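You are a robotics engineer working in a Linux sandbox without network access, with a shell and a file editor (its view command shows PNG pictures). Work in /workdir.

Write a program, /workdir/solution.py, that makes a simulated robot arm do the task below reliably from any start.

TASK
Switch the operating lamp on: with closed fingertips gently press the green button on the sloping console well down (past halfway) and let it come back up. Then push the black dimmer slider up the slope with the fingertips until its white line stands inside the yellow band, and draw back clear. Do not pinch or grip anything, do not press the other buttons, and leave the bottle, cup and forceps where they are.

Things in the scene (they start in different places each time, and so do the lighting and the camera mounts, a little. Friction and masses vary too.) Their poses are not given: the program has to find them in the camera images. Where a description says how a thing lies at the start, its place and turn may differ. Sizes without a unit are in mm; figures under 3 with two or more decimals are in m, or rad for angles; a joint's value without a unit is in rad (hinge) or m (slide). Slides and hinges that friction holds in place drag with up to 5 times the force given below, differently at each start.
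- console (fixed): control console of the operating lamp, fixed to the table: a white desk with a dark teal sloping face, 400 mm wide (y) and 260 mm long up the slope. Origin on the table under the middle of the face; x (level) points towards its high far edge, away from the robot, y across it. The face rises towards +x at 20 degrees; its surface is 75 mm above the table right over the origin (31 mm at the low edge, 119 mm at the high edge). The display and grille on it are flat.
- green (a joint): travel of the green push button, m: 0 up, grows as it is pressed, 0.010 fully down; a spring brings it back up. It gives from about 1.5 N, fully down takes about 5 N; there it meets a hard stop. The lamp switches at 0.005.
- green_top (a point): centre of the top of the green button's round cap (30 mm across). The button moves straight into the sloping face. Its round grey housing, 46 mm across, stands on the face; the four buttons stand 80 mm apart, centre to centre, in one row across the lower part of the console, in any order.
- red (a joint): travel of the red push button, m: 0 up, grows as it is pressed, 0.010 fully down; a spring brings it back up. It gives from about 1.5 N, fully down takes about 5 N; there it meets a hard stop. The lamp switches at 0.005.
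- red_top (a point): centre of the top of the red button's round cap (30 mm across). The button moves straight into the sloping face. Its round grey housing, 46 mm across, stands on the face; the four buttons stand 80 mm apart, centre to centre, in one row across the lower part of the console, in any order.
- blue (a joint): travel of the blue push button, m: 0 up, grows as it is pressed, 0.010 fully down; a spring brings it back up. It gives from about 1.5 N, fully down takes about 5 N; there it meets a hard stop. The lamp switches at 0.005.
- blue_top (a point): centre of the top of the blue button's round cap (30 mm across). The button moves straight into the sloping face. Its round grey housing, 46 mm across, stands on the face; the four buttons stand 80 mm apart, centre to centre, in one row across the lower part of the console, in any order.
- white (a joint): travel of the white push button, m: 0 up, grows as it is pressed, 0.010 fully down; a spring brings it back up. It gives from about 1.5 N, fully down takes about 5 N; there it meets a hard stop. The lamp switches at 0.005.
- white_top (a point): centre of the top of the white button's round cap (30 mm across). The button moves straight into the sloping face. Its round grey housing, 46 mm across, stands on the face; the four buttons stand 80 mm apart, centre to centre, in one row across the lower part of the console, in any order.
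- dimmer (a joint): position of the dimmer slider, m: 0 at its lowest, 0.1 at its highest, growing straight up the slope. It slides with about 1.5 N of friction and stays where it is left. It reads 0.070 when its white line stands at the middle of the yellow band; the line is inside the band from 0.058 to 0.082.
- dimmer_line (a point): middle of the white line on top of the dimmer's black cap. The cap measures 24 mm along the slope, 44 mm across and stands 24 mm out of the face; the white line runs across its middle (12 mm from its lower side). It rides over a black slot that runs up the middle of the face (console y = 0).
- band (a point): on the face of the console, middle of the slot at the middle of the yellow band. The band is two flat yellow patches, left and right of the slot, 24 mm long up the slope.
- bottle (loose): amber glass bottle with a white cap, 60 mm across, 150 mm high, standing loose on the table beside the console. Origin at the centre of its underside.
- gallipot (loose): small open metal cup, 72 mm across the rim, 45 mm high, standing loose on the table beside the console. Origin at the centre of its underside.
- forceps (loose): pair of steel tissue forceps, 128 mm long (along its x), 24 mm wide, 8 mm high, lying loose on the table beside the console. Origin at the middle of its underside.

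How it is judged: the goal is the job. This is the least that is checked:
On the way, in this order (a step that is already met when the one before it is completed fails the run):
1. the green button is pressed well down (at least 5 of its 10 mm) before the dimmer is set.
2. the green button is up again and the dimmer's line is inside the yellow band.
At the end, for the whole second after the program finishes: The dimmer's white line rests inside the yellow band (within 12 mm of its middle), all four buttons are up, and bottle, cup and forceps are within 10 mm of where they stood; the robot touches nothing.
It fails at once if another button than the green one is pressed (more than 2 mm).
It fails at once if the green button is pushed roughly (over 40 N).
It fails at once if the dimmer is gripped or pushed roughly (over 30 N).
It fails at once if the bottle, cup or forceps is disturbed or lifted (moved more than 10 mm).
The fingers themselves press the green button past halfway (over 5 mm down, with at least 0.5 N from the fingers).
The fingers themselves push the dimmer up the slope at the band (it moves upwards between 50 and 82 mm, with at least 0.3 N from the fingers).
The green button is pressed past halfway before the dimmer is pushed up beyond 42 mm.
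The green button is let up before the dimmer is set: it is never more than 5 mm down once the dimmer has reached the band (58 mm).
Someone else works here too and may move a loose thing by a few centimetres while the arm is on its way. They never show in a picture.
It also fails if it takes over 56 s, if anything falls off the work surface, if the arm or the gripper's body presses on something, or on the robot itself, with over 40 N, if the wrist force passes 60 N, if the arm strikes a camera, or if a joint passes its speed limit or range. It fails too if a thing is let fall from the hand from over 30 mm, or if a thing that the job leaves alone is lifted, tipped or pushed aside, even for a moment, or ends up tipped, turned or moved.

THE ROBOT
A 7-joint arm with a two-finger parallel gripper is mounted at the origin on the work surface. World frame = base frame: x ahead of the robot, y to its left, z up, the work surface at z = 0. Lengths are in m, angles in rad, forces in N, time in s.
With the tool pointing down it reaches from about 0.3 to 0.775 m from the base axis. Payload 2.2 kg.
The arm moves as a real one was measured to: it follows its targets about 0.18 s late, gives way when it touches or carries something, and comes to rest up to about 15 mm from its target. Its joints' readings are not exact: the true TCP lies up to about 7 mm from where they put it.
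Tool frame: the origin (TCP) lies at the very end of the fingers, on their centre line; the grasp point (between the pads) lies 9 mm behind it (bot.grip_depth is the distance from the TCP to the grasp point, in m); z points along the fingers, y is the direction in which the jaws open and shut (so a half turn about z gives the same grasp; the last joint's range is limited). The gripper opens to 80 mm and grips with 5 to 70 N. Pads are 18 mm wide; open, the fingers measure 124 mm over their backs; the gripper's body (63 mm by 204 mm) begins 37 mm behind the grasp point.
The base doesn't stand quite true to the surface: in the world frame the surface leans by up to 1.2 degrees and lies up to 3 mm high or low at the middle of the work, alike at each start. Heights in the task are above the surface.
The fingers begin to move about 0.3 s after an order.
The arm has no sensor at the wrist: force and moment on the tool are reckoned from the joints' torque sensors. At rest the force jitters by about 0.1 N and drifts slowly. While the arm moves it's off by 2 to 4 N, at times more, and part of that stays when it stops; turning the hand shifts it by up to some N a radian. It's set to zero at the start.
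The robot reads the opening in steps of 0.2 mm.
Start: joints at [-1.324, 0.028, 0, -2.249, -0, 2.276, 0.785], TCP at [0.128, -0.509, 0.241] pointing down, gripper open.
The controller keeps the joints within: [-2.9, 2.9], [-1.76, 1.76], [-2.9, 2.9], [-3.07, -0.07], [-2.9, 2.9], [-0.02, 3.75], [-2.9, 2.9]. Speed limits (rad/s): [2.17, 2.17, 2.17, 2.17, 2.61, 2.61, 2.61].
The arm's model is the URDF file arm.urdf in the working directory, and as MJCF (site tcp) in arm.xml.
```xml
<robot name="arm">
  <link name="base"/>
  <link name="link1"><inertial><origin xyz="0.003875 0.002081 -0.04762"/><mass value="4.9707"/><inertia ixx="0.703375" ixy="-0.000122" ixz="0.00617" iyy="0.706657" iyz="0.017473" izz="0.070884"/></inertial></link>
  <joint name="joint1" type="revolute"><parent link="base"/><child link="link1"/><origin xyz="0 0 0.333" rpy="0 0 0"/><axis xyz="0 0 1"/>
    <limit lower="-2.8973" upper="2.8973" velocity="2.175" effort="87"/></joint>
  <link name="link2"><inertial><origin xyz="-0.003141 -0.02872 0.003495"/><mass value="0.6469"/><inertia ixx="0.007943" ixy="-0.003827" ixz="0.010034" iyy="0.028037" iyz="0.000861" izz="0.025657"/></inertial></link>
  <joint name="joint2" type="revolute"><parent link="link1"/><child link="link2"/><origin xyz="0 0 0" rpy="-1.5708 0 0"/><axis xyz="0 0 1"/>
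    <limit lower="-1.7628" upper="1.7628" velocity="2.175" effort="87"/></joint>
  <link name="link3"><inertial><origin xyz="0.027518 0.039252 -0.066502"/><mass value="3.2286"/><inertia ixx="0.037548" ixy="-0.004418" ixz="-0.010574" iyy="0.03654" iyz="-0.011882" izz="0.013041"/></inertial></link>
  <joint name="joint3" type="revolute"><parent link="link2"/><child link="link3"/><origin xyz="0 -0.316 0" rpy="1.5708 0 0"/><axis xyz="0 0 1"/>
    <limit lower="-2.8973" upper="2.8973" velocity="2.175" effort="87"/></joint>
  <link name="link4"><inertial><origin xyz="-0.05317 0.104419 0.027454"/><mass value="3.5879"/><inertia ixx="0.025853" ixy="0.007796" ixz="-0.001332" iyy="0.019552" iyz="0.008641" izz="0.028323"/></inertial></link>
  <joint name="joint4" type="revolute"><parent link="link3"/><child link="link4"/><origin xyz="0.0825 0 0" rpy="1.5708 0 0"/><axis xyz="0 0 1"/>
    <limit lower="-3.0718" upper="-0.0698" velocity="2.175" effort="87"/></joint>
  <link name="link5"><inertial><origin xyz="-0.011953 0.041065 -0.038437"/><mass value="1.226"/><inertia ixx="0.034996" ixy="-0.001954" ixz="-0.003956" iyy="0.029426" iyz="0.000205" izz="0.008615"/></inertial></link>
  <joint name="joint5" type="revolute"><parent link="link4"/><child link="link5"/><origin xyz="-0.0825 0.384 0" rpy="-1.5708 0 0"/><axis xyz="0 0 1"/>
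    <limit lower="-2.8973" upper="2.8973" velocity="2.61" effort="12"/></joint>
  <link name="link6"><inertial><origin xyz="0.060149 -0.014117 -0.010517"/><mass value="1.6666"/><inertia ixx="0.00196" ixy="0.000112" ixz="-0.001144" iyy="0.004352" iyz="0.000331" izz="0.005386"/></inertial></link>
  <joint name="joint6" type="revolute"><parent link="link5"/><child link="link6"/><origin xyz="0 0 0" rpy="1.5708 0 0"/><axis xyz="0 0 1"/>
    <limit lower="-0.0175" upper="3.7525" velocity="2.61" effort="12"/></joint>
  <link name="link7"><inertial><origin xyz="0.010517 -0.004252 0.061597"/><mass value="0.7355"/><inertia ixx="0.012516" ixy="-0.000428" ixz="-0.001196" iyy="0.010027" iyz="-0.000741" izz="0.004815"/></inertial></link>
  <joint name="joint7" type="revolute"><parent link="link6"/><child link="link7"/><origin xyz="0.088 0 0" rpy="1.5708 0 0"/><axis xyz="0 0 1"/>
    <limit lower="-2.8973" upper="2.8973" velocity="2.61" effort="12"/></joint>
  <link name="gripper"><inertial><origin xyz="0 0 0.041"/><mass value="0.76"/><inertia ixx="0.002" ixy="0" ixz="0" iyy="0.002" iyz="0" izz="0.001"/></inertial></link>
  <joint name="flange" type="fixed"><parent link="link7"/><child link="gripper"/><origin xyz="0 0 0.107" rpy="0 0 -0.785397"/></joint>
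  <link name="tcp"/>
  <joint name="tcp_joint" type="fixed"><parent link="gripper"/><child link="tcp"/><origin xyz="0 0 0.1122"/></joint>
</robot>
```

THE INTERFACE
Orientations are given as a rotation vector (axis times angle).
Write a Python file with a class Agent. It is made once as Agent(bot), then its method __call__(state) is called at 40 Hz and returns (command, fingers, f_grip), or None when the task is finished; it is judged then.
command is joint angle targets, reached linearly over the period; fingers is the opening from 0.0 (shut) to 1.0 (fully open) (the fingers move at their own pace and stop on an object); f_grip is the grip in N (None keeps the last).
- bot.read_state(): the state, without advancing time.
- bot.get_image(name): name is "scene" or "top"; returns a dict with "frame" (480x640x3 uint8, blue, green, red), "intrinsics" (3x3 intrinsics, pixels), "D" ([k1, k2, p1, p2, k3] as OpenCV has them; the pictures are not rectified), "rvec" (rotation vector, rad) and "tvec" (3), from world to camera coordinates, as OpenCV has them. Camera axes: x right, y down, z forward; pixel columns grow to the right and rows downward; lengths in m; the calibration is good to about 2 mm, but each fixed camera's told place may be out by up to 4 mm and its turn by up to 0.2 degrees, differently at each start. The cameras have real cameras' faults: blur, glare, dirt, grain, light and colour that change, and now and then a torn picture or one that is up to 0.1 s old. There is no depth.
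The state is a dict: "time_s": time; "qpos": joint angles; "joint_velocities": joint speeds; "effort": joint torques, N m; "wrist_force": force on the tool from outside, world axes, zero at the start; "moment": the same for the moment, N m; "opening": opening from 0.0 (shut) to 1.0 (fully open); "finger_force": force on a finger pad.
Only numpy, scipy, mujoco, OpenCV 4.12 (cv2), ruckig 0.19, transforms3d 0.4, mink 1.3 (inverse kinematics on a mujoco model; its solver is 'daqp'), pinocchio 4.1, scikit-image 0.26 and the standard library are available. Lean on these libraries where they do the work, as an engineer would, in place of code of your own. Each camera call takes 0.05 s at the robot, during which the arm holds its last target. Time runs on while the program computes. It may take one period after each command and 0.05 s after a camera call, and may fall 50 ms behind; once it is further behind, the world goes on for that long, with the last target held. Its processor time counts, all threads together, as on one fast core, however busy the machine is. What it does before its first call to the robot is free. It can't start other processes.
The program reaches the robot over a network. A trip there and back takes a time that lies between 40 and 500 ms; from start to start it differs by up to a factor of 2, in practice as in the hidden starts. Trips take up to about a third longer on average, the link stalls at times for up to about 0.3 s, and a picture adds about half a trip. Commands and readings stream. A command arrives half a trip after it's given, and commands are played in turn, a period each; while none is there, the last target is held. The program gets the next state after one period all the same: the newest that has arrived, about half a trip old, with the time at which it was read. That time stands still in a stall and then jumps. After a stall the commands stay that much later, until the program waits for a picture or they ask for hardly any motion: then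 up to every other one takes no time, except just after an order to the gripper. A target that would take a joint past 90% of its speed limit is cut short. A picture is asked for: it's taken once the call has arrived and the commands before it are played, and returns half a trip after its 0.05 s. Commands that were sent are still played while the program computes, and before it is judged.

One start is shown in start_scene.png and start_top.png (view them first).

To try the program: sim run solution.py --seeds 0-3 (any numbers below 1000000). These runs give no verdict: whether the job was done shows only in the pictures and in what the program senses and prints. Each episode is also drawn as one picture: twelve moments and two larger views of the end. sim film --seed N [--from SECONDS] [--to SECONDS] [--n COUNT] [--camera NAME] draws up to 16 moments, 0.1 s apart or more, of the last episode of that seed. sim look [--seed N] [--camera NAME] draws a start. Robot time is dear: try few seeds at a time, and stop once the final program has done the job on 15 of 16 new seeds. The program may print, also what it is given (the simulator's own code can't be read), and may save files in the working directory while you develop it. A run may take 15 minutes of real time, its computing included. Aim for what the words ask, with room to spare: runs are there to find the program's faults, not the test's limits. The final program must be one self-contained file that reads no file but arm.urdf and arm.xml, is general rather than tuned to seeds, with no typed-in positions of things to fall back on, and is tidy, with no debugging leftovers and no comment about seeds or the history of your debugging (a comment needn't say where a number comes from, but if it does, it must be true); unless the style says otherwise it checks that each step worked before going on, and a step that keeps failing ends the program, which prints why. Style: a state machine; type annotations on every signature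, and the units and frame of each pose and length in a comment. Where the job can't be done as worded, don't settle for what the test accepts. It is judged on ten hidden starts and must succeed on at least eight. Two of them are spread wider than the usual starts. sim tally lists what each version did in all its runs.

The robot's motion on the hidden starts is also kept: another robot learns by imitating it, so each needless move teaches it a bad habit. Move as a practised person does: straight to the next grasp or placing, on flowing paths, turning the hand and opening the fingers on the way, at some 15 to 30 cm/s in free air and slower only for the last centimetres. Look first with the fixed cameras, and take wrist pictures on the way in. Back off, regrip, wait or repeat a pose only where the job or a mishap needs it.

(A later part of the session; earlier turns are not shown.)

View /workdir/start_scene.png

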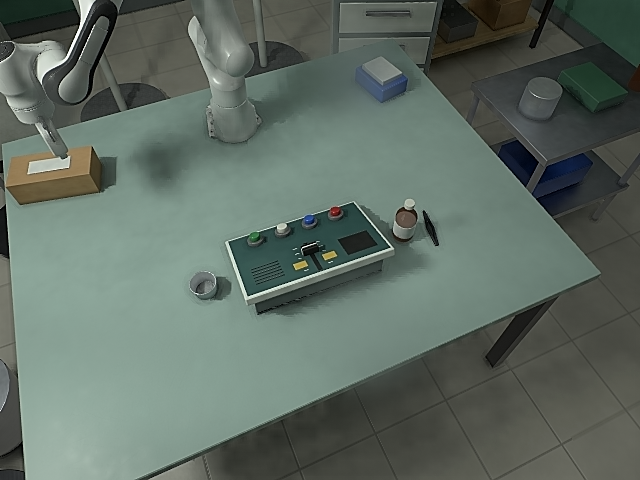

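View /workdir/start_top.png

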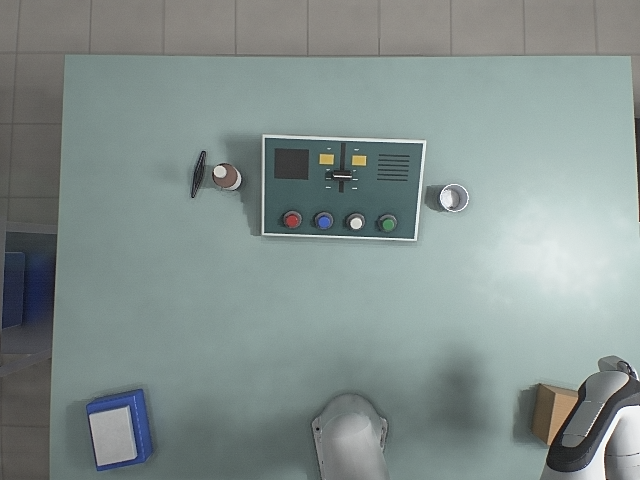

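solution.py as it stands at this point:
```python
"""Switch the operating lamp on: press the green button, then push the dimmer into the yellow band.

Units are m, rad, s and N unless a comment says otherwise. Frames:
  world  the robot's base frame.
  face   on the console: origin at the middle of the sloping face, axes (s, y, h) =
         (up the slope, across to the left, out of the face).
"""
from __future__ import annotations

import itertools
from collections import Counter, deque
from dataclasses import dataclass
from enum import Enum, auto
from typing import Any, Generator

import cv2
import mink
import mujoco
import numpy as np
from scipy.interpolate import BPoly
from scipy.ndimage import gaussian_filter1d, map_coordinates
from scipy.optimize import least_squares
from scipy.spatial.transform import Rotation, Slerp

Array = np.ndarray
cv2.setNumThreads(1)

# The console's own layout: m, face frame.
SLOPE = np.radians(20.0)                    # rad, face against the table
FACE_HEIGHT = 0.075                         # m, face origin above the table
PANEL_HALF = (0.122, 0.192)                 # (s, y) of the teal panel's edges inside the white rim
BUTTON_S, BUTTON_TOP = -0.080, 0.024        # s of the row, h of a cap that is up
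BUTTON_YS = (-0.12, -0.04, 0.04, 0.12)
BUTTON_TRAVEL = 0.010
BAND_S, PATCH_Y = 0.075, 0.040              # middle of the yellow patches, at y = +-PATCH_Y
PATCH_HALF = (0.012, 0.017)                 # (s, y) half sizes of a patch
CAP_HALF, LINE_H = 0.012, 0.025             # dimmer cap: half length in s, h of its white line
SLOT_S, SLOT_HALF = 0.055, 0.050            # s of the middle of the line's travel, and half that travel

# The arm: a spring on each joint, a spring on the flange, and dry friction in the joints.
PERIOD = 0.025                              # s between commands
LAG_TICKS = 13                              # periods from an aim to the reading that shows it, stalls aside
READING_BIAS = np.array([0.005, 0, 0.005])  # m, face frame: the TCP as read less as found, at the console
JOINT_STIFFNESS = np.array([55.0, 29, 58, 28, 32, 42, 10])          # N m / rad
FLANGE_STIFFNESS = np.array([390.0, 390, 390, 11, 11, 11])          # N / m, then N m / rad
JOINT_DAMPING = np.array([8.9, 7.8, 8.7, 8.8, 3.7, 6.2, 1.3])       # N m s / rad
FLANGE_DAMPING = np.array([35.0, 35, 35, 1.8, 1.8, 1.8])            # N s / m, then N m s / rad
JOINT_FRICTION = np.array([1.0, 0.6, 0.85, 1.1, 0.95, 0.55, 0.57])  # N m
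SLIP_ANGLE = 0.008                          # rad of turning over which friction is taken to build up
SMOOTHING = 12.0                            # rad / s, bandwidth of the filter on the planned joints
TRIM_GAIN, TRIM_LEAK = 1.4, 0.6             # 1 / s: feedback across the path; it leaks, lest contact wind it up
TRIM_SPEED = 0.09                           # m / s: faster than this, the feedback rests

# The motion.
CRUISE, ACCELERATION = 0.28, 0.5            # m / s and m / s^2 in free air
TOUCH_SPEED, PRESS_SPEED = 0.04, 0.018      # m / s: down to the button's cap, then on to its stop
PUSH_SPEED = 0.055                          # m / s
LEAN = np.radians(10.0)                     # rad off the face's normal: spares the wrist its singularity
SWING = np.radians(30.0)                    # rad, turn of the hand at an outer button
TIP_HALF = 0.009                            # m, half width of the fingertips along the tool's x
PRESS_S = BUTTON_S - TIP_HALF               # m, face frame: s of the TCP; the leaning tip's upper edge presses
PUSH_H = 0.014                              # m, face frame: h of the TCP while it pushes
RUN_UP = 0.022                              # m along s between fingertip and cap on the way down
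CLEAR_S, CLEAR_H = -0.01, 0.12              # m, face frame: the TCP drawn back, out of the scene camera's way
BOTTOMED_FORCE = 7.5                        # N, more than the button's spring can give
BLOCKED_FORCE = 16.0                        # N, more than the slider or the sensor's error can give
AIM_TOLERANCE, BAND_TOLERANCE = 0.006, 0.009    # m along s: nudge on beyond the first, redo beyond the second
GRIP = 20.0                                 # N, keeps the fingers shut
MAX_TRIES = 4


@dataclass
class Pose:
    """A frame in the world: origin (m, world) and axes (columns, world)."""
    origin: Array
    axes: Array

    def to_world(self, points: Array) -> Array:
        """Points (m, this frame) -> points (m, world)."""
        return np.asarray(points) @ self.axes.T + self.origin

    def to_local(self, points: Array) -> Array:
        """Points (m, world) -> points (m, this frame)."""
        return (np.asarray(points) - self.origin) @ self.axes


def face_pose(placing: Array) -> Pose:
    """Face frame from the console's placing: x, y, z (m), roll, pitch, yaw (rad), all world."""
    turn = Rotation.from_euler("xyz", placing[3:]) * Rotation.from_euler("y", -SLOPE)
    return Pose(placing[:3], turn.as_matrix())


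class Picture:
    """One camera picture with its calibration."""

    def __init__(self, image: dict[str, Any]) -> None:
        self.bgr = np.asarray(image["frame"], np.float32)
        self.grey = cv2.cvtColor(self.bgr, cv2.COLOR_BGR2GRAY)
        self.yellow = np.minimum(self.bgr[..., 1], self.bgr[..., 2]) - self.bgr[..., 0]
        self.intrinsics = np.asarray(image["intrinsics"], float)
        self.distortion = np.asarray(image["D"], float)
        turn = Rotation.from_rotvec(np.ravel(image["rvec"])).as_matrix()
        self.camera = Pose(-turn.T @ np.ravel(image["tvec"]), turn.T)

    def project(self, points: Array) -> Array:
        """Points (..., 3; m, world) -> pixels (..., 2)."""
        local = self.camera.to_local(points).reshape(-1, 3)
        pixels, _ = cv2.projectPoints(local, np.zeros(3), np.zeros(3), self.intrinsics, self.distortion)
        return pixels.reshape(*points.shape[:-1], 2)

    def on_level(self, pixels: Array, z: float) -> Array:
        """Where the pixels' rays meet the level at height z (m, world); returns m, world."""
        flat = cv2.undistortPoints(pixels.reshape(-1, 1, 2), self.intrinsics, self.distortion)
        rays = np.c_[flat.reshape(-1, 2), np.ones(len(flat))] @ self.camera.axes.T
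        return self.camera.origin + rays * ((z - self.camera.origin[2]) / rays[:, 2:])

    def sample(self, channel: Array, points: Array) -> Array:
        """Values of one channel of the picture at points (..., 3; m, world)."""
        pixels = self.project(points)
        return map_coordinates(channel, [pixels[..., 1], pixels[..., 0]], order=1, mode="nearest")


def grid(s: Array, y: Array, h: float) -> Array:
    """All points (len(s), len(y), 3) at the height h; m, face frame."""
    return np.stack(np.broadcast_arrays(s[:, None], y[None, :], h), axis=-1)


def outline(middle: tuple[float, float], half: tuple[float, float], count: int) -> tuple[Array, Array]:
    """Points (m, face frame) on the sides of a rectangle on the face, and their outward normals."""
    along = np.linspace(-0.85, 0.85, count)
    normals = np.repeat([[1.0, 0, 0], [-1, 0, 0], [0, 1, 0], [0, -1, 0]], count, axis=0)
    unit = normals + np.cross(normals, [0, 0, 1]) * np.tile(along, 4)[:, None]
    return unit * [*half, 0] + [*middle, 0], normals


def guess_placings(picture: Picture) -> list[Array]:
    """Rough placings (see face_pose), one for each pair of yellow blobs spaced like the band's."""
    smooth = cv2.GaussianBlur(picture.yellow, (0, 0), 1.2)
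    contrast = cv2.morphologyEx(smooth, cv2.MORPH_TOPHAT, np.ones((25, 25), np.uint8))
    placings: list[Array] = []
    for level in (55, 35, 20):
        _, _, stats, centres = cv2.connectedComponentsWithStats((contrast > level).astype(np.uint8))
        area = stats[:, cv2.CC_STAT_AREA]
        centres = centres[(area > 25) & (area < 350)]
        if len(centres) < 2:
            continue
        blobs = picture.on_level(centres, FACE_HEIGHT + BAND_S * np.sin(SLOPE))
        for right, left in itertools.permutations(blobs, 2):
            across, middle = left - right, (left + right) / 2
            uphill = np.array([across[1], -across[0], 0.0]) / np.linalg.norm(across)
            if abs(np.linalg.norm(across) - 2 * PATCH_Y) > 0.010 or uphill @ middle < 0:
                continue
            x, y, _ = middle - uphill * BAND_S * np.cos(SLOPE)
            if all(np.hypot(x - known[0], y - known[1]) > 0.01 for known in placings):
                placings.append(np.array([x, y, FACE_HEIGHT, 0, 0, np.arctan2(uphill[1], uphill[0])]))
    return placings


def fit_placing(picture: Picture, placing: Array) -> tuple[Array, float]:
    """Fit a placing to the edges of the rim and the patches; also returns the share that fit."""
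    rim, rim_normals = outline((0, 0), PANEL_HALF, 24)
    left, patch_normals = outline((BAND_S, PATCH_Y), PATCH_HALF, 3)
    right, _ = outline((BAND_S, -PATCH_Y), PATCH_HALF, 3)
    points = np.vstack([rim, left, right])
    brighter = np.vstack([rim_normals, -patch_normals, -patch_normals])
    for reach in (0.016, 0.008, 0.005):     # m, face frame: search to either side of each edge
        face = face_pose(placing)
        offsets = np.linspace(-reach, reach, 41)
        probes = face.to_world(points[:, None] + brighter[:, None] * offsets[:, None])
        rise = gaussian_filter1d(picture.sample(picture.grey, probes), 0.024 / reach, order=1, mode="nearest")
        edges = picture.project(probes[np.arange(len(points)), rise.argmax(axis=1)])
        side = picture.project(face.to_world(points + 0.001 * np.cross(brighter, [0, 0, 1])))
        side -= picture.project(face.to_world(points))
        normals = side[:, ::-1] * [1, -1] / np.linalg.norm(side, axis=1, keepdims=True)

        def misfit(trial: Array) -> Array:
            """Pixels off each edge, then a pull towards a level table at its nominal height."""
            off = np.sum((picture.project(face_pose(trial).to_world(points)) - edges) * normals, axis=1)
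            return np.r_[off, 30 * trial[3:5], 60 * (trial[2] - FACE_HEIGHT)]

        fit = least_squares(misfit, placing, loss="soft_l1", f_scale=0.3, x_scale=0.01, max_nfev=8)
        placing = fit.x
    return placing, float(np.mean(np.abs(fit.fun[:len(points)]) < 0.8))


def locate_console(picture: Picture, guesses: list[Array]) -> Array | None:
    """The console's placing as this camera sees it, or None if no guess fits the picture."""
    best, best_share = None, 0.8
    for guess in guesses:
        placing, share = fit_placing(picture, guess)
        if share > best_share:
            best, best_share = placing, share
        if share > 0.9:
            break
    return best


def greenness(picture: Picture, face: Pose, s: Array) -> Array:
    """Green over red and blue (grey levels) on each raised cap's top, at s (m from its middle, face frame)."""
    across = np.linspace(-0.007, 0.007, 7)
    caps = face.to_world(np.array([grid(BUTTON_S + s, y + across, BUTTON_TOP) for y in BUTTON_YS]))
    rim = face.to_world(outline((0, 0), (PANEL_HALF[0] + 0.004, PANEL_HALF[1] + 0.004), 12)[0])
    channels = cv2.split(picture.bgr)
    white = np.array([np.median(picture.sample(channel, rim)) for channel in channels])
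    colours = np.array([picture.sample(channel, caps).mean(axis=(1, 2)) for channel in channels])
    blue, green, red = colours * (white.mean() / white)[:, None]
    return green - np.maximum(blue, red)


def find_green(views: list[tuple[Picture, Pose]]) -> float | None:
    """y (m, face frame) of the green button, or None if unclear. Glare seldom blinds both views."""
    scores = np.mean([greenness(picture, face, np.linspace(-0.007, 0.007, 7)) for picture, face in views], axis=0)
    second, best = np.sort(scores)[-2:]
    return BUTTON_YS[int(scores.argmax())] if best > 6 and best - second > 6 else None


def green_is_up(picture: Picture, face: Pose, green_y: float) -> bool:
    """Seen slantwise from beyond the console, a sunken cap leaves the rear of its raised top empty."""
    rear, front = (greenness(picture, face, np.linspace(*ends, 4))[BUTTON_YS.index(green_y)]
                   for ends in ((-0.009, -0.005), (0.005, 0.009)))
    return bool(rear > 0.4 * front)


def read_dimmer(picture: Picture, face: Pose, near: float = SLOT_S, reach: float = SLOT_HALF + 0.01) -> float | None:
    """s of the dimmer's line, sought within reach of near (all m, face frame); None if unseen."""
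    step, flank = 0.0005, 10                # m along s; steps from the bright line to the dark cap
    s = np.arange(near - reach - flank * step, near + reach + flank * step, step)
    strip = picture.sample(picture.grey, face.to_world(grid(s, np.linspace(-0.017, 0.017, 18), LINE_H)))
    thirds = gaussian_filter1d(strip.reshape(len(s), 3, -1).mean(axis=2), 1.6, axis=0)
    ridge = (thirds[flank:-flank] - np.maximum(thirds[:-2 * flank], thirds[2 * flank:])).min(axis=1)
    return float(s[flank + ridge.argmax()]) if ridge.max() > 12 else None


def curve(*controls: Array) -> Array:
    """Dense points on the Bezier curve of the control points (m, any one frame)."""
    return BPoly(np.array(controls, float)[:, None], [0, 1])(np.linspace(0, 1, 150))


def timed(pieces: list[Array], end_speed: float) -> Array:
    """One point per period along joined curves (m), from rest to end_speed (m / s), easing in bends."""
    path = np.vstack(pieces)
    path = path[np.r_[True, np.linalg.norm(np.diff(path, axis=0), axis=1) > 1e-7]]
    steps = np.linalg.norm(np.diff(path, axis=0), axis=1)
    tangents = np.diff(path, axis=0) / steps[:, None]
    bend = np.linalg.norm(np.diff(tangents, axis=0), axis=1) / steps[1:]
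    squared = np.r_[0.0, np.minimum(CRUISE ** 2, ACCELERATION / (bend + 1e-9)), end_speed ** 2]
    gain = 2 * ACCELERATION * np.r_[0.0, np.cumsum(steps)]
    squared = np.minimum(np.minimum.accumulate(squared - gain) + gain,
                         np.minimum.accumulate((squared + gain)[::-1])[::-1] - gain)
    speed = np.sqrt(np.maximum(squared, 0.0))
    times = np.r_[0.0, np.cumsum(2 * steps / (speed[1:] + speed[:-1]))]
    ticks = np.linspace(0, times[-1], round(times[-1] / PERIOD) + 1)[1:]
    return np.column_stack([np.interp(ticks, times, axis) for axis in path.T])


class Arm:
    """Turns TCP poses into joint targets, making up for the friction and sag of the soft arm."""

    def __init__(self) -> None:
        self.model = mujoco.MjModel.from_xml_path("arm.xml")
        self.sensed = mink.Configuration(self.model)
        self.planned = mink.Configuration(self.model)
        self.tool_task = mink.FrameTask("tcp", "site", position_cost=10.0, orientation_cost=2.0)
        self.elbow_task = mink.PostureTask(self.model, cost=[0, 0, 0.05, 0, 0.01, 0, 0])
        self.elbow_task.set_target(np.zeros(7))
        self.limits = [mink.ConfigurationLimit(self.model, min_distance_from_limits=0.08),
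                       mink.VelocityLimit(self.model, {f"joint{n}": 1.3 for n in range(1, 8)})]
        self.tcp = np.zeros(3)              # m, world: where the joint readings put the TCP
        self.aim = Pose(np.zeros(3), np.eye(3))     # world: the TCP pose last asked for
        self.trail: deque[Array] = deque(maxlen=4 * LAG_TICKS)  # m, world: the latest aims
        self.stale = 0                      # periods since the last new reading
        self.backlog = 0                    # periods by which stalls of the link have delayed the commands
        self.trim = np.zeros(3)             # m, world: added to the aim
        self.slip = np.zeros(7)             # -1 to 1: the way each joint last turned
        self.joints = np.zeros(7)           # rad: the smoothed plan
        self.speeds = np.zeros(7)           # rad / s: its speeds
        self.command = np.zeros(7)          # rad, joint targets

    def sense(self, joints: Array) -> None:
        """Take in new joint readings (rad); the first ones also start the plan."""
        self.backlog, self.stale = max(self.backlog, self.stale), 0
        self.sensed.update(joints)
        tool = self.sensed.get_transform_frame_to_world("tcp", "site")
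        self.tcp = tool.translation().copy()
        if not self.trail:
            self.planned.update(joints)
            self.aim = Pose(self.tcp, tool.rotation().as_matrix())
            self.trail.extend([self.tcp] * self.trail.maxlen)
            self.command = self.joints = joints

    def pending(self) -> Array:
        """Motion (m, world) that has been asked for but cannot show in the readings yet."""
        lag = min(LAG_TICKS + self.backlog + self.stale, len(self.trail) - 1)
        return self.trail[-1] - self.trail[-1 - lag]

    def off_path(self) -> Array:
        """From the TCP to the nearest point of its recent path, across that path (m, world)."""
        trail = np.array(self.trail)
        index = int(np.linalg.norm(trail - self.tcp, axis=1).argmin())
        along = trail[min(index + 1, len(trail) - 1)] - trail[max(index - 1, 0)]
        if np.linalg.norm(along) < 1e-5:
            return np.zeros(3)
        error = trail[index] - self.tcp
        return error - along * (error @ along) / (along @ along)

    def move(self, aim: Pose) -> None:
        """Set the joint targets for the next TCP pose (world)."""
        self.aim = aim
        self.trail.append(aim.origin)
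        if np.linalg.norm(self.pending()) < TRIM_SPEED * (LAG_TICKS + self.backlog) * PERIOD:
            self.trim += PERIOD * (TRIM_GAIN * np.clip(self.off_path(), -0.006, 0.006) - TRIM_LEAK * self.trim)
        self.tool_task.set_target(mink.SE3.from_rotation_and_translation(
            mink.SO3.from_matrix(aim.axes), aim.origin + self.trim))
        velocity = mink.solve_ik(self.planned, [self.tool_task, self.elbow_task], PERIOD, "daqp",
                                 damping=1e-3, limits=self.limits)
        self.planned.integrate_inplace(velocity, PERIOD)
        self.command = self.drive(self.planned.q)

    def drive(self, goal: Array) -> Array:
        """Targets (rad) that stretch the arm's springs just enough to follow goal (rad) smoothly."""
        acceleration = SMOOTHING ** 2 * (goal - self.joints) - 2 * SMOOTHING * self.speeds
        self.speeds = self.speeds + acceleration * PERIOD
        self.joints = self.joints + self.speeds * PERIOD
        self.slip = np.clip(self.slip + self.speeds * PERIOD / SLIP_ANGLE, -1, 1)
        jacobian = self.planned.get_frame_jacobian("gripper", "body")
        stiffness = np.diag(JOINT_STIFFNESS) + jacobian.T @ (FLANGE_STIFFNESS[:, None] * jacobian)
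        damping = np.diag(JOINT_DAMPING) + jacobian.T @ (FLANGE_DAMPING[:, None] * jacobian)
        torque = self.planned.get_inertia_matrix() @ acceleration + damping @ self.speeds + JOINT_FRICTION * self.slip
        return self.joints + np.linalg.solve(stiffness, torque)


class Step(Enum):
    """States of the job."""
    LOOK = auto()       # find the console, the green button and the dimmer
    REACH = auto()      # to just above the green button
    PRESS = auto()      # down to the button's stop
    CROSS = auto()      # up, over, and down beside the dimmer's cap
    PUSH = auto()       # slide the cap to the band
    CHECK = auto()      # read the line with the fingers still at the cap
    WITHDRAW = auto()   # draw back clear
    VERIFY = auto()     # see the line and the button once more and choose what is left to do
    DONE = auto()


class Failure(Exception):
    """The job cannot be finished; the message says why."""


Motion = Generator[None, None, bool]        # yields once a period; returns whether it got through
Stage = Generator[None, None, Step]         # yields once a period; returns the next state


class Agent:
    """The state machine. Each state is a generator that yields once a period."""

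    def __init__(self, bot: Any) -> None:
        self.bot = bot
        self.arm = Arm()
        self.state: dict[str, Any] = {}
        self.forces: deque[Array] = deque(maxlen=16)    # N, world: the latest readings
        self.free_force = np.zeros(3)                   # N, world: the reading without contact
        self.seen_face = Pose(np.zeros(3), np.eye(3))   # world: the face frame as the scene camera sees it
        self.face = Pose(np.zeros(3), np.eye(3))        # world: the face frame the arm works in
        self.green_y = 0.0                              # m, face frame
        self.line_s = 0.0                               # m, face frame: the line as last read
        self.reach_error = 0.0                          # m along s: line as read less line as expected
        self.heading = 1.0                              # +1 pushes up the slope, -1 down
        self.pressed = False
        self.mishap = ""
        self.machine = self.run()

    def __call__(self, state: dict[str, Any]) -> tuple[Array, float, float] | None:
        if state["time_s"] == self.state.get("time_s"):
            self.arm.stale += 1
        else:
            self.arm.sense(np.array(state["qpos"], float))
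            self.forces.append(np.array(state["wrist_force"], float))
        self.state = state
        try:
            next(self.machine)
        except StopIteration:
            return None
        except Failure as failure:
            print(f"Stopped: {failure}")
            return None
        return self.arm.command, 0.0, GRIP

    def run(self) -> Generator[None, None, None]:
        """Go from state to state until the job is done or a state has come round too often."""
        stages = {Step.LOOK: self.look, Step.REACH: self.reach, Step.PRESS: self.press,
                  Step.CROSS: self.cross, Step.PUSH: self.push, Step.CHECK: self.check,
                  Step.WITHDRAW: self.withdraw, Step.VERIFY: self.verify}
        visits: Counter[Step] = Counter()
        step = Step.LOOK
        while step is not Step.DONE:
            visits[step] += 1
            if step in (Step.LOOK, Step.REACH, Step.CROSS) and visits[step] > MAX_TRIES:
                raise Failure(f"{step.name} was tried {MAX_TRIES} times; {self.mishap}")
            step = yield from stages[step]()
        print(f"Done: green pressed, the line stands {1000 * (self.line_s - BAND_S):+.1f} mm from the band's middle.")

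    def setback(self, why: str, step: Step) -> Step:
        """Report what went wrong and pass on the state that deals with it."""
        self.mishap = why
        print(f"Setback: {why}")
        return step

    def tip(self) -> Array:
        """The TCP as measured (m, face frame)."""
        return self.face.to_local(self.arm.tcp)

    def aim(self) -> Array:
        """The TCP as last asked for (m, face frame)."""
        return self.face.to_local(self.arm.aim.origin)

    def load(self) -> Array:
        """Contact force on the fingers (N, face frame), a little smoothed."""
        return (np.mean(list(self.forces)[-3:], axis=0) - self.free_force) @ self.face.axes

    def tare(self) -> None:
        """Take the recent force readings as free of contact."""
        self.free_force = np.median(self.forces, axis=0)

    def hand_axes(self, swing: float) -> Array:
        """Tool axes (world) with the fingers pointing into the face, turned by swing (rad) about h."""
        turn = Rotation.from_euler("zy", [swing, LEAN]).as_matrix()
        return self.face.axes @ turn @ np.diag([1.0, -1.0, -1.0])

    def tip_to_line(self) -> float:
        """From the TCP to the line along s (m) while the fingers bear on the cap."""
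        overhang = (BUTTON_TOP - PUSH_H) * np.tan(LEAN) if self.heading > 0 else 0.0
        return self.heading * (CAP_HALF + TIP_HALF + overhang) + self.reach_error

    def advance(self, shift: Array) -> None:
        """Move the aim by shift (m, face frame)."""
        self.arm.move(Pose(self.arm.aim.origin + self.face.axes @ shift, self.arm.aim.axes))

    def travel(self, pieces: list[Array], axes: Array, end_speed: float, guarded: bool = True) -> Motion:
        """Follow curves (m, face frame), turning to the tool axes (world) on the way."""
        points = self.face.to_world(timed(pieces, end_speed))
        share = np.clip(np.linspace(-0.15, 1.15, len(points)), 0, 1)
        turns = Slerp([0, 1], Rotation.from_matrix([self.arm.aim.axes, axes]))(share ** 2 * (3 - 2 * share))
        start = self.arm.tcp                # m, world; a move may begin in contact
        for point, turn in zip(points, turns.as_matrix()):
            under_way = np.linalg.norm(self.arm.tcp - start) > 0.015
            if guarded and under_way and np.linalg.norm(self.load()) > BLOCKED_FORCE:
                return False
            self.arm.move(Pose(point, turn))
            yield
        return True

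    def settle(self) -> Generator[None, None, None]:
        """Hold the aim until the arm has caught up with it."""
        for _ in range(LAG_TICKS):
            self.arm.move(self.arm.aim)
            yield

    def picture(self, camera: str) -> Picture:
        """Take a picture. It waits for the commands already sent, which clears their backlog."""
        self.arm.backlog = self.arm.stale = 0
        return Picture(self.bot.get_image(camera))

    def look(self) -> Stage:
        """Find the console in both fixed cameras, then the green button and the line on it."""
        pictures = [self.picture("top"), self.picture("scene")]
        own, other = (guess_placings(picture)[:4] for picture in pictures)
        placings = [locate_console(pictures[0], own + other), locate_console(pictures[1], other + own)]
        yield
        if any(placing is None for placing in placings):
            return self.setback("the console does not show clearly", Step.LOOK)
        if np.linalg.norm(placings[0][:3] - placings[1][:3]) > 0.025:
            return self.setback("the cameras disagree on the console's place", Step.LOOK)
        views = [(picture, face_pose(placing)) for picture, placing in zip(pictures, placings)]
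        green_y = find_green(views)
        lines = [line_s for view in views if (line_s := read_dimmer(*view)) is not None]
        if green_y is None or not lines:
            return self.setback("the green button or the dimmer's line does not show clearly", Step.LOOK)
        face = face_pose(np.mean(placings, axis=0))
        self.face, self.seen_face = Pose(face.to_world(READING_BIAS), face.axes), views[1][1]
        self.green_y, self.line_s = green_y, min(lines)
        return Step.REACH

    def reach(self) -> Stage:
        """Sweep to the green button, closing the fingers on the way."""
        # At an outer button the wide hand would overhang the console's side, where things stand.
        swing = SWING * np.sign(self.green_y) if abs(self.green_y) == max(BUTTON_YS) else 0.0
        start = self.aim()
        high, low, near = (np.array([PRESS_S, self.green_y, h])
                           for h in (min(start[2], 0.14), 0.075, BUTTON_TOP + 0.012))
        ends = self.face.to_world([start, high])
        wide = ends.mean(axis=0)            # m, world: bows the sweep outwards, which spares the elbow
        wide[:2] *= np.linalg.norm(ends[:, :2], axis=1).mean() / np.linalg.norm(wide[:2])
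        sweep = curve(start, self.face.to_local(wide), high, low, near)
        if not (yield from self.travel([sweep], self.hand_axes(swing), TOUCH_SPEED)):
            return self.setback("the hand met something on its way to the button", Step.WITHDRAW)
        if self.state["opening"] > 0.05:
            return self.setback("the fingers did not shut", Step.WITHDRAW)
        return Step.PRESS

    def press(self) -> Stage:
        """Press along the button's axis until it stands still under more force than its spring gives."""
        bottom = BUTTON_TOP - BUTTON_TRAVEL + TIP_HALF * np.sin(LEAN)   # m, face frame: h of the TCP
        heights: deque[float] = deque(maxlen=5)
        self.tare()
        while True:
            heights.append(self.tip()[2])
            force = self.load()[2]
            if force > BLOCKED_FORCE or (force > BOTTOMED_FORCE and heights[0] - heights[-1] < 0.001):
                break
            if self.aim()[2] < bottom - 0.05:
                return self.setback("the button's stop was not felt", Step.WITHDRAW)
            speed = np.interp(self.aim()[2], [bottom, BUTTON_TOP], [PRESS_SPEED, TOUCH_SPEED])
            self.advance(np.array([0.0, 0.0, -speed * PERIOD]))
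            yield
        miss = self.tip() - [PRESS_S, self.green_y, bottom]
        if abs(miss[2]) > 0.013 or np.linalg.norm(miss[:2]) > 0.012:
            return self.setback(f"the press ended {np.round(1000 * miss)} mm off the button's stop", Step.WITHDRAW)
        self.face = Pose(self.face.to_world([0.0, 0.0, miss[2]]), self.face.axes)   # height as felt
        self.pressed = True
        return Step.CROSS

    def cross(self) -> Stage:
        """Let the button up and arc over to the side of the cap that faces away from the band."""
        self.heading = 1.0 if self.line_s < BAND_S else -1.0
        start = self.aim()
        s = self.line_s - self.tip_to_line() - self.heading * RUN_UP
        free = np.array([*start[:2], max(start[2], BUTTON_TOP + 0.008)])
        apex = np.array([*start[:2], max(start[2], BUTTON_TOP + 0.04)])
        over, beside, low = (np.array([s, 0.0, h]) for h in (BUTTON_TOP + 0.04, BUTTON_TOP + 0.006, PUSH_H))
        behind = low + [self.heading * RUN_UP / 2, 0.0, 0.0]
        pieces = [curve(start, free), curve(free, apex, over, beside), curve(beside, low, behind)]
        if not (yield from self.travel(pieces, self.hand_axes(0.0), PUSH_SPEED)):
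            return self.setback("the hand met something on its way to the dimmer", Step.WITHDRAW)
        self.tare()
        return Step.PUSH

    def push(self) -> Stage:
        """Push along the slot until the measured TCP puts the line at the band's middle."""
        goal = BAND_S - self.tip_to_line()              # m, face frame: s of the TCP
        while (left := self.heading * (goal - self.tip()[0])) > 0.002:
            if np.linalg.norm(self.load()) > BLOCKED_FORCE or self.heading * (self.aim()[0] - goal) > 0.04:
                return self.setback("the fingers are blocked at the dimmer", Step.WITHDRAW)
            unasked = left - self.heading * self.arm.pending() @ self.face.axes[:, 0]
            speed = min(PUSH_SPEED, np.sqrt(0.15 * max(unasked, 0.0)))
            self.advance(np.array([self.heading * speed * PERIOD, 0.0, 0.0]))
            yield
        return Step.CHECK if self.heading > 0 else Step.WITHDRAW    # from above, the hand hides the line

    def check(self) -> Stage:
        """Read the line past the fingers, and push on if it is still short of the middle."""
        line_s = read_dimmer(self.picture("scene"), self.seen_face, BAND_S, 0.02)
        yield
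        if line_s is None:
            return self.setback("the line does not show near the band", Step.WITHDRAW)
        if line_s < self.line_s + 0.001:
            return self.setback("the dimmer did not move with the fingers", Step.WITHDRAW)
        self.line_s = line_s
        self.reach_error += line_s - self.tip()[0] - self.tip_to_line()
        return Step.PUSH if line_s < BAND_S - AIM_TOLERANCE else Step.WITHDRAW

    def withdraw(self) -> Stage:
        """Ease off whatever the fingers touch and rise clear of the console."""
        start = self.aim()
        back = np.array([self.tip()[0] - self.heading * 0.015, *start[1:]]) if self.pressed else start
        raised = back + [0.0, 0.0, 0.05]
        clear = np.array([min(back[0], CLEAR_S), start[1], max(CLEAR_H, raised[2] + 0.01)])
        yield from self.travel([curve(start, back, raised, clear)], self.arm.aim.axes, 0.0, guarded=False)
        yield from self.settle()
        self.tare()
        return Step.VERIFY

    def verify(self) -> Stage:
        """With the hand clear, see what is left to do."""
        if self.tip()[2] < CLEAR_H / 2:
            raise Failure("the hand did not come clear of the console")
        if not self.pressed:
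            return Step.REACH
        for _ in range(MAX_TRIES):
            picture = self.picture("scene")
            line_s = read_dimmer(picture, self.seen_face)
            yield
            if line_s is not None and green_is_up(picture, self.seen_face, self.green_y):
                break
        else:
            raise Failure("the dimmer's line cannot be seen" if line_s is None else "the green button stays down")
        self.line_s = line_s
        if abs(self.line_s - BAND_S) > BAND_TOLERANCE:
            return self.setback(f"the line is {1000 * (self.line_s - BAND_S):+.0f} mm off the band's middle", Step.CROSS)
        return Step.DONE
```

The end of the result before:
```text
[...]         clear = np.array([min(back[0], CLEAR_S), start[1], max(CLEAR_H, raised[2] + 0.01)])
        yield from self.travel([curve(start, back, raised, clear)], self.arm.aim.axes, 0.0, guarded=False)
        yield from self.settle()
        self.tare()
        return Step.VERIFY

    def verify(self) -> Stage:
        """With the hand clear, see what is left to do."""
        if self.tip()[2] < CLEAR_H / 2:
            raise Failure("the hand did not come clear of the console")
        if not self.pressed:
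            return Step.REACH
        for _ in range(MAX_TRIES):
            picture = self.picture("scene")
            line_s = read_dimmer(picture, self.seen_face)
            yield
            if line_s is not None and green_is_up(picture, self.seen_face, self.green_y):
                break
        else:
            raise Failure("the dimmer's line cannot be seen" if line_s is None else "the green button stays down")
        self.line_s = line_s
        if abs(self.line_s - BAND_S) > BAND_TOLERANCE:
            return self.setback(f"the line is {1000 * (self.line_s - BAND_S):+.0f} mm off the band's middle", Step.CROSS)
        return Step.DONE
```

```bash
cd /workdir; python - <<'E'
s=open('solution.py').read()
def rep(a,b):
    global s
    assert s.count(a)==1,a
    s=s.replace(a,b)
rep('''CAP_HALF, LINE_H = 0.012, 0.025             # dimmer cap: half length in s, h of its white line''','''CAP_HALF, CAP_TOP = 0.012, 0.024            # the dimmer's cap: half length in s, h of its top
LINE_H = 0.025                              # h of the white line on that cap''')
rep("(BUTTON_TOP - PUSH_H)","(CAP_TOP - PUSH_H)")
rep("(BUTTON_TOP + 0.04, BUTTON_TOP + 0.006, PUSH_H)","(CAP_TOP + 0.04, CAP_TOP + 0.006, PUSH_H)")
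rep('''            raise Failure("the dimmer's line cannot be seen" if line_s is None else "the green button stays down")''','''            raise Failure("the line cannot be seen" if line_s is None else "the green button is not seen to be up")''')
rep("READING_BIAS = np.array([0.005, 0, 0.005])  # m, face frame: the TCP as read less as found, at the console","READING_BIAS = np.array([0.005, 0, 0.005])  # m, face frame: how far the joint readings overstate the TCP")
open('solution.py','w').write(s)
E
sim run solution.py --seeds 1000-1007
```

```text
seed 1000: ran (10.94 s)
  peaks (forces smoothed over 0.04 s; joint_speed as a share of its limit): {'wrist_N': 11.17, 'joint_speed': 0.32}
  printed:
    Done: green pressed, the line stands +1.5 mm from the band's middle.
seed 1001: ran (11.22 s)
  peaks (forces smoothed over 0.04 s; joint_speed as a share of its limit): {'wrist_N': 11.87, 'joint_speed': 0.29}
  printed:
    Done: green pressed, the line stands +0.0 mm from the band's middle.
seed 1002: ran (11.31 s)
  peaks (forces smoothed over 0.04 s; joint_speed as a share of its limit): {'wrist_N': 11.78, 'joint_speed': 0.32}
  printed:
    Done: green pressed, the line stands +1.5 mm from the band's middle.
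seed 1003: ran (10.7 s)
  peaks (forces smoothed over 0.04 s; joint_speed as a share of its limit): {'wrist_N': 11.65, 'joint_speed': 0.35}
  printed:
    Done: green pressed, the line stands +0.0 mm from the band's middle.
seed 1004: ran (11.86 s)
  peaks (forces smoothed over 0.04 s; joint_speed as a share of its limit): {'wrist_N': 11.0, 'joint_speed': 0.3}
  printed:
    Done: green pressed, the line stands -1.0 mm from the band's middle.
seed 1005: ran (10.78 s)
  peaks (forces smoothed over 0.04 s; joint_speed as a share of its limit): {'wrist_N': 11.23, 'joint_speed': 0.33}
  printed:
    Done: green pressed, the line stands -2.0 mm from the band's middle.
seed 1006: ran (10.55 s)
  peaks (forces smoothed over 0.04 s; joint_speed as a share of its limit): {'wrist_N': 12.2, 'joint_speed': 0.34}
  printed:
    Done: green pressed, the line stands +0.0 mm from the band's middle.
seed 1007: ran (10.67 s)
  peaks (forces smoothed over 0.04 s; joint_speed as a share of its limit): {'wrist_N': 13.44, 'joint_speed': 0.35}
  printed:
    Done: green pressed, the line stands -0.5 mm from the band's middle.
seed 1000 drawn, picture: /workdir/pics/film_29_1000.png
seed 1001 drawn, picture: /workdir/pics/film_29_1001.png
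seed 1002 drawn, picture: /workdir/pics/film_29_1002.png
seed 1003 drawn, picture: /workdir/pics/film_29_1003.png
seed 1004 drawn, picture: /workdir/pics/film_29_1004.png
seed 1005 drawn, picture: /workdir/pics/film_29_1005.png
seed 1006 drawn, picture: /workdir/pics/film_29_1006.png
seed 1007 drawn, picture: /workdir/pics/film_29_1007.png
8 run
```

```bash
cd /workdir; sim run solution.py --seeds 1008-1015; python - <<'E'
import cv2,glob,numpy as np
ims=[cv2.imread(glob.glob(f'pics/film_*_{s}.png')[0]) for s in range(1000,1016)]
for name,part in (('z',ims[:8]),('c',ims[8:])):
    c=[cv2.resize(np.hstack([i[675+90:675+290,140:520],i[675+140:675+340,740:1100]]),None,fx=1.3,fy=1.3,interpolation=cv2.INTER_CUBIC) for i in part]
    cv2.imwrite(f'pics/{name}.png',np.vstack([np.hstack(c[k:k+2]) for k in range(0,8,2)]))
E
```

View /workdir/pics/z.png

View /workdir/pics/c.png

```text
seed 1008: ran (11.34 s)
  peaks (forces smoothed over 0.04 s; joint_speed as a share of its limit): {'wrist_N': 11.31, 'joint_speed': 0.32}
  printed:
    Done: green pressed, the line stands +2.5 mm from the band's middle.
seed 1009: ran (10.79 s)
  peaks (forces smoothed over 0.04 s; joint_speed as a share of its limit): {'wrist_N': 11.07, 'joint_speed': 0.31}
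  printed:
    Done: green pressed, the line stands +1.5 mm from the band's middle.
seed 1010: ran (11.26 s)
  peaks (forces smoothed over 0.04 s; joint_speed as a share of its limit): {'wrist_N': 11.1, 'joint_speed': 0.32}
  printed:
    Done: green pressed, the line stands -1.5 mm from the band's middle.
seed 1011: ran (12.54 s)
  peaks (forces smoothed over 0.04 s; joint_speed as a share of its limit): {'wrist_N': 11.7, 'joint_speed': 0.32}
  printed:
    Done: green pressed, the line stands +2.0 mm from the band's middle.
seed 1012: ran (10.8 s)
  peaks (forces smoothed over 0.04 s; joint_speed as a share of its limit): {'wrist_N': 12.27, 'joint_speed': 0.33}
  printed:
    Done: green pressed, the line stands -0.5 mm from the band's middle.
seed 1013: ran (11.04 s)
  peaks (forces smoothed over 0.04 s; joint_speed as a share of its limit): {'wrist_N': 12.5, 'joint_speed': 0.31}
  printed:
    Done: green pressed, the line stands +0.0 mm from the band's middle.
seed 1014: ran (11.61 s)
  peaks (forces smoothed over 0.04 s; joint_speed as a share of its limit): {'wrist_N': 11.46, 'joint_speed': 0.32}
  printed:
    Done: green pressed, the line stands +1.0 mm from the band's middle.
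seed 1015: ran (11.82 s)
  peaks (forces smoothed over 0.04 s; joint_speed as a share of its limit): {'wrist_N': 14.7, 'joint_speed': 0.37}
  printed:
    Done: green pressed, the line stands -3.5 mm from the band's middle.
seed 1008 drawn, picture: /workdir/pics/film_37_1008.png
seed 1009 drawn, picture: /workdir/pics/film_37_1009.png
seed 1010 drawn, picture: /workdir/pics/film_37_1010.png
seed 1011 drawn, picture: /workdir/pics/film_37_1011.png
seed 1012 drawn, picture: /workdir/pics/film_37_1012.png
seed 1013 drawn, picture: /workdir/pics/film_37_1013.png
seed 1014 drawn, picture: /workdir/pics/film_37_1014.png
seed 1015 drawn, picture: /workdir/pics/film_37_1015.png
8 run
```

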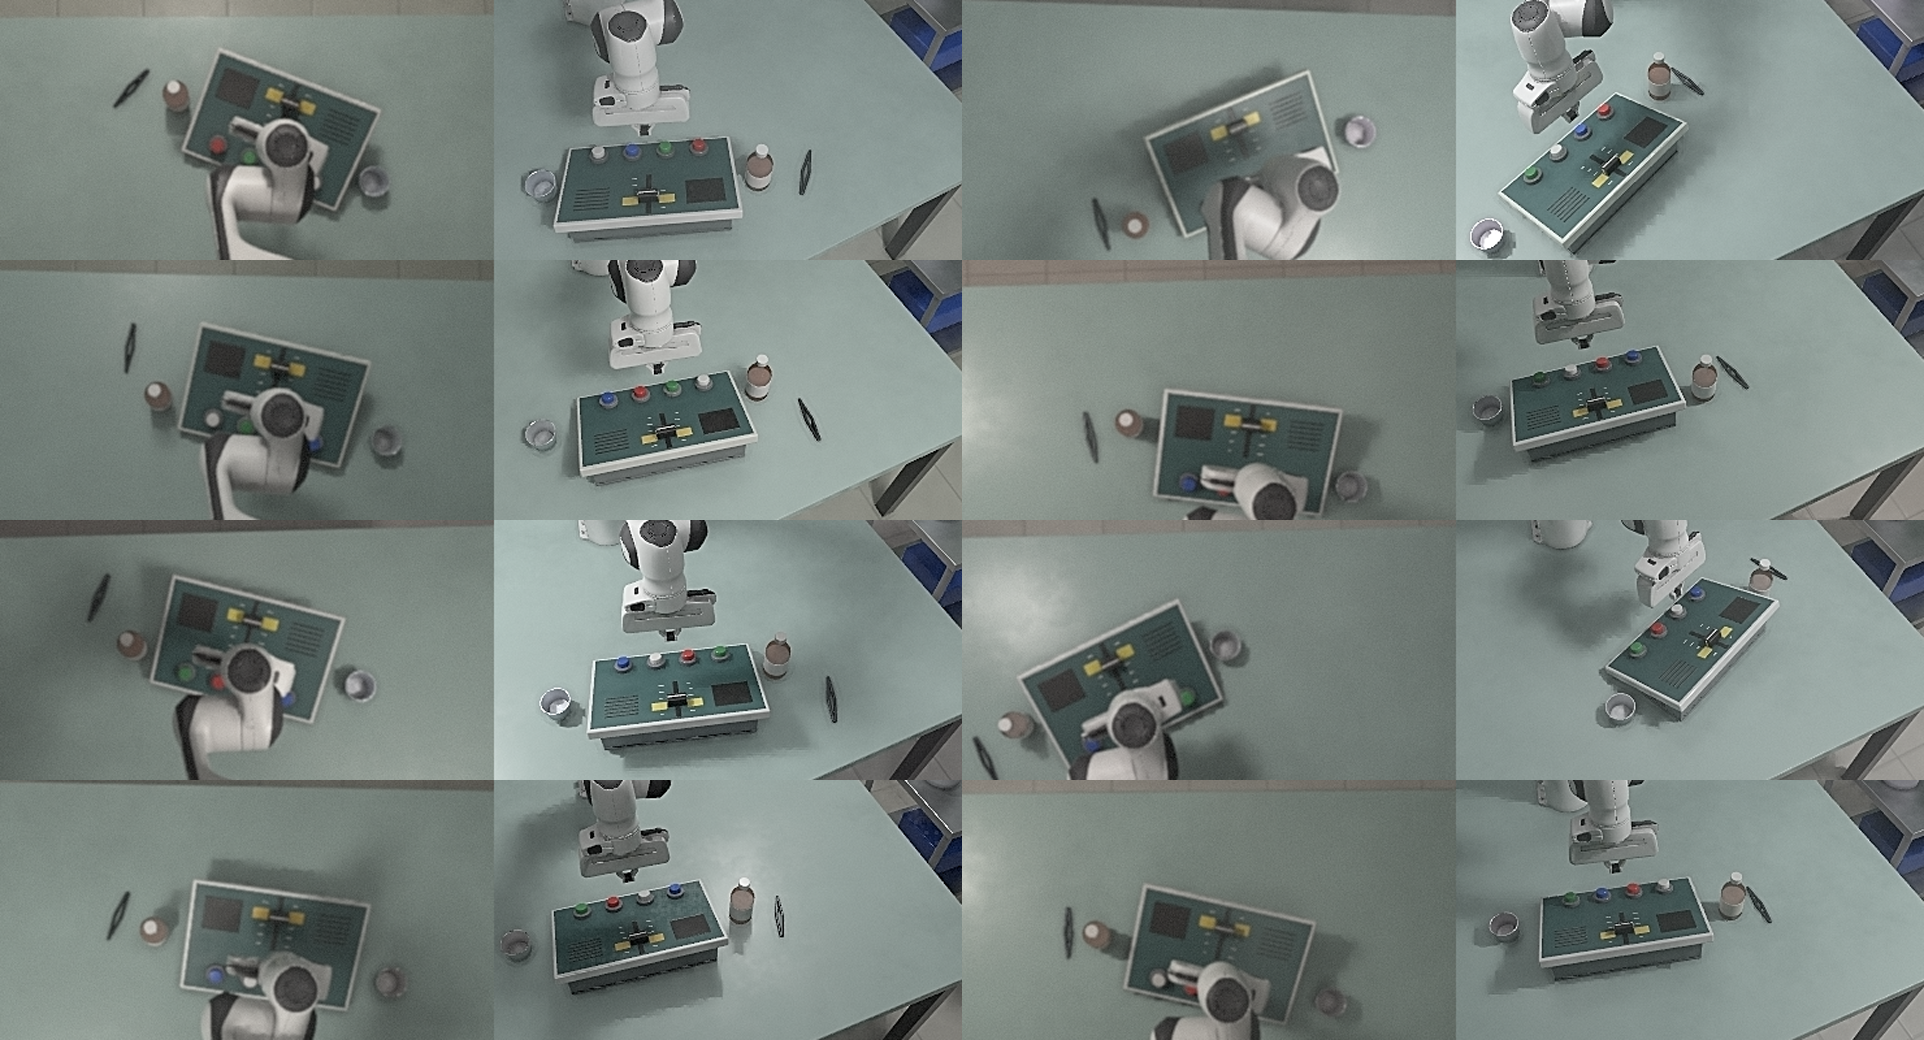

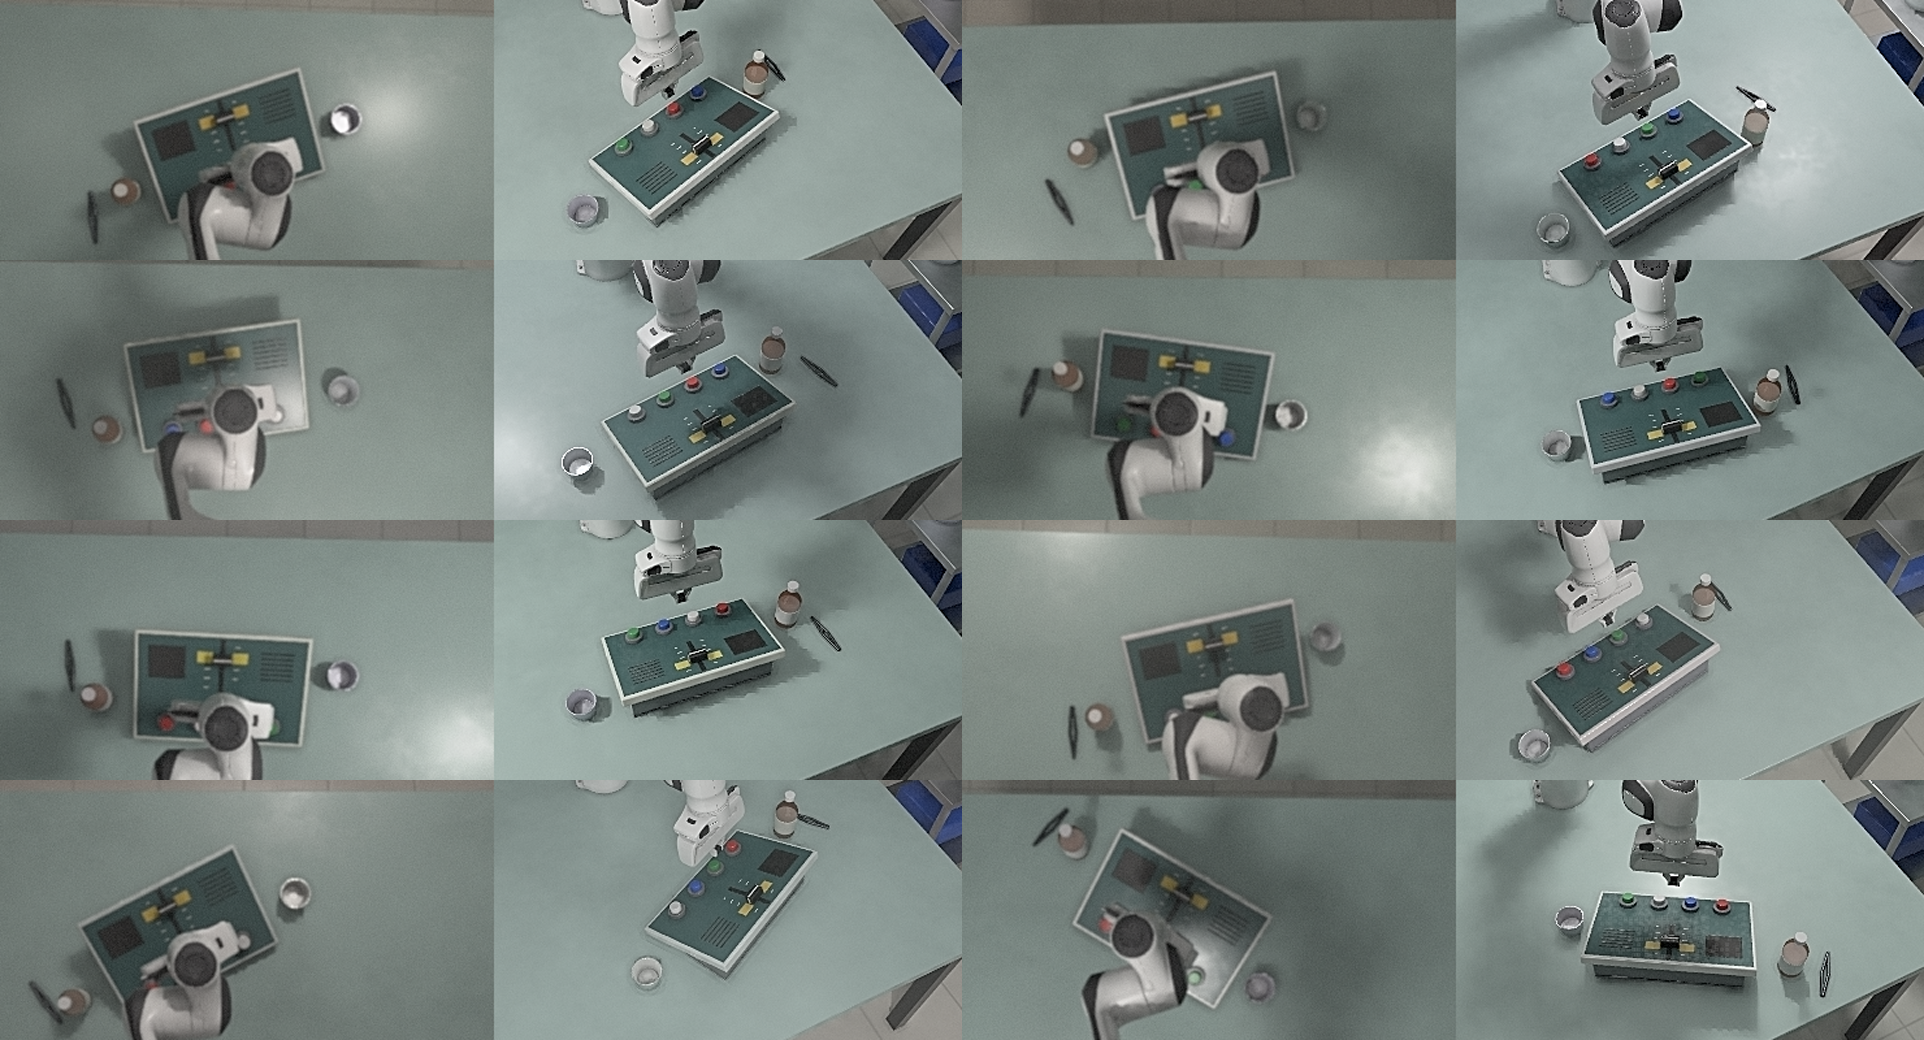

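```bash
cd /workdir; p=$(sim film --seed 1004 --from 3.6 --to 7.2 --n 6 --camera scene | sed 's/.*: //'); cp $p pics/z.png; sim tally; grep -n -i -E 'seed|debug|DBG' solution.py
```

View /workdir/pics/z.png

```text
version 1, dev/grab.py: 8 runs, on seeds 0-7; peak wrist force 0 N, highest fall 0 mm, largest shift of a thing to be left alone 0 mm
version 2, dev/id.py: 1 runs, on seeds 0; peak wrist force 1 N, highest fall 0 mm, largest shift of a thing to be left alone 0 mm
version 3, dev/logged.py: 2 runs, on seeds 0-1; peak wrist force 18 N, highest fall 0 mm, largest shift of a thing to be left alone 0 mm
version 4, dev/logged.py: 6 runs, on seeds 2-7; peak wrist force 16 N, highest fall 0 mm, largest shift of a thing to be left alone 0 mm
version 5, dev/logged.py: 4 runs, on seeds 16,18,55,58; peak wrist force 14 N, highest fall 0 mm, largest shift of a thing to be left alone 0 mm
version 6, solution.py as it stands: 16 runs, on seeds 1000-1015; peak wrist force 15 N, highest fall 0 mm, largest shift of a thing to be left alone 0 mm
```

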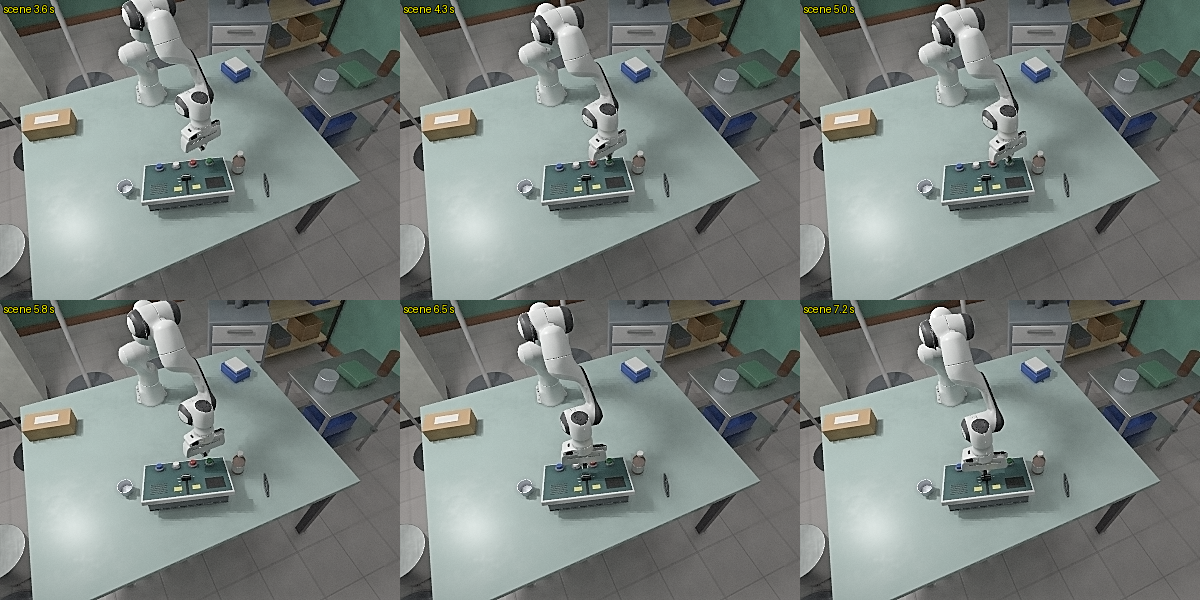

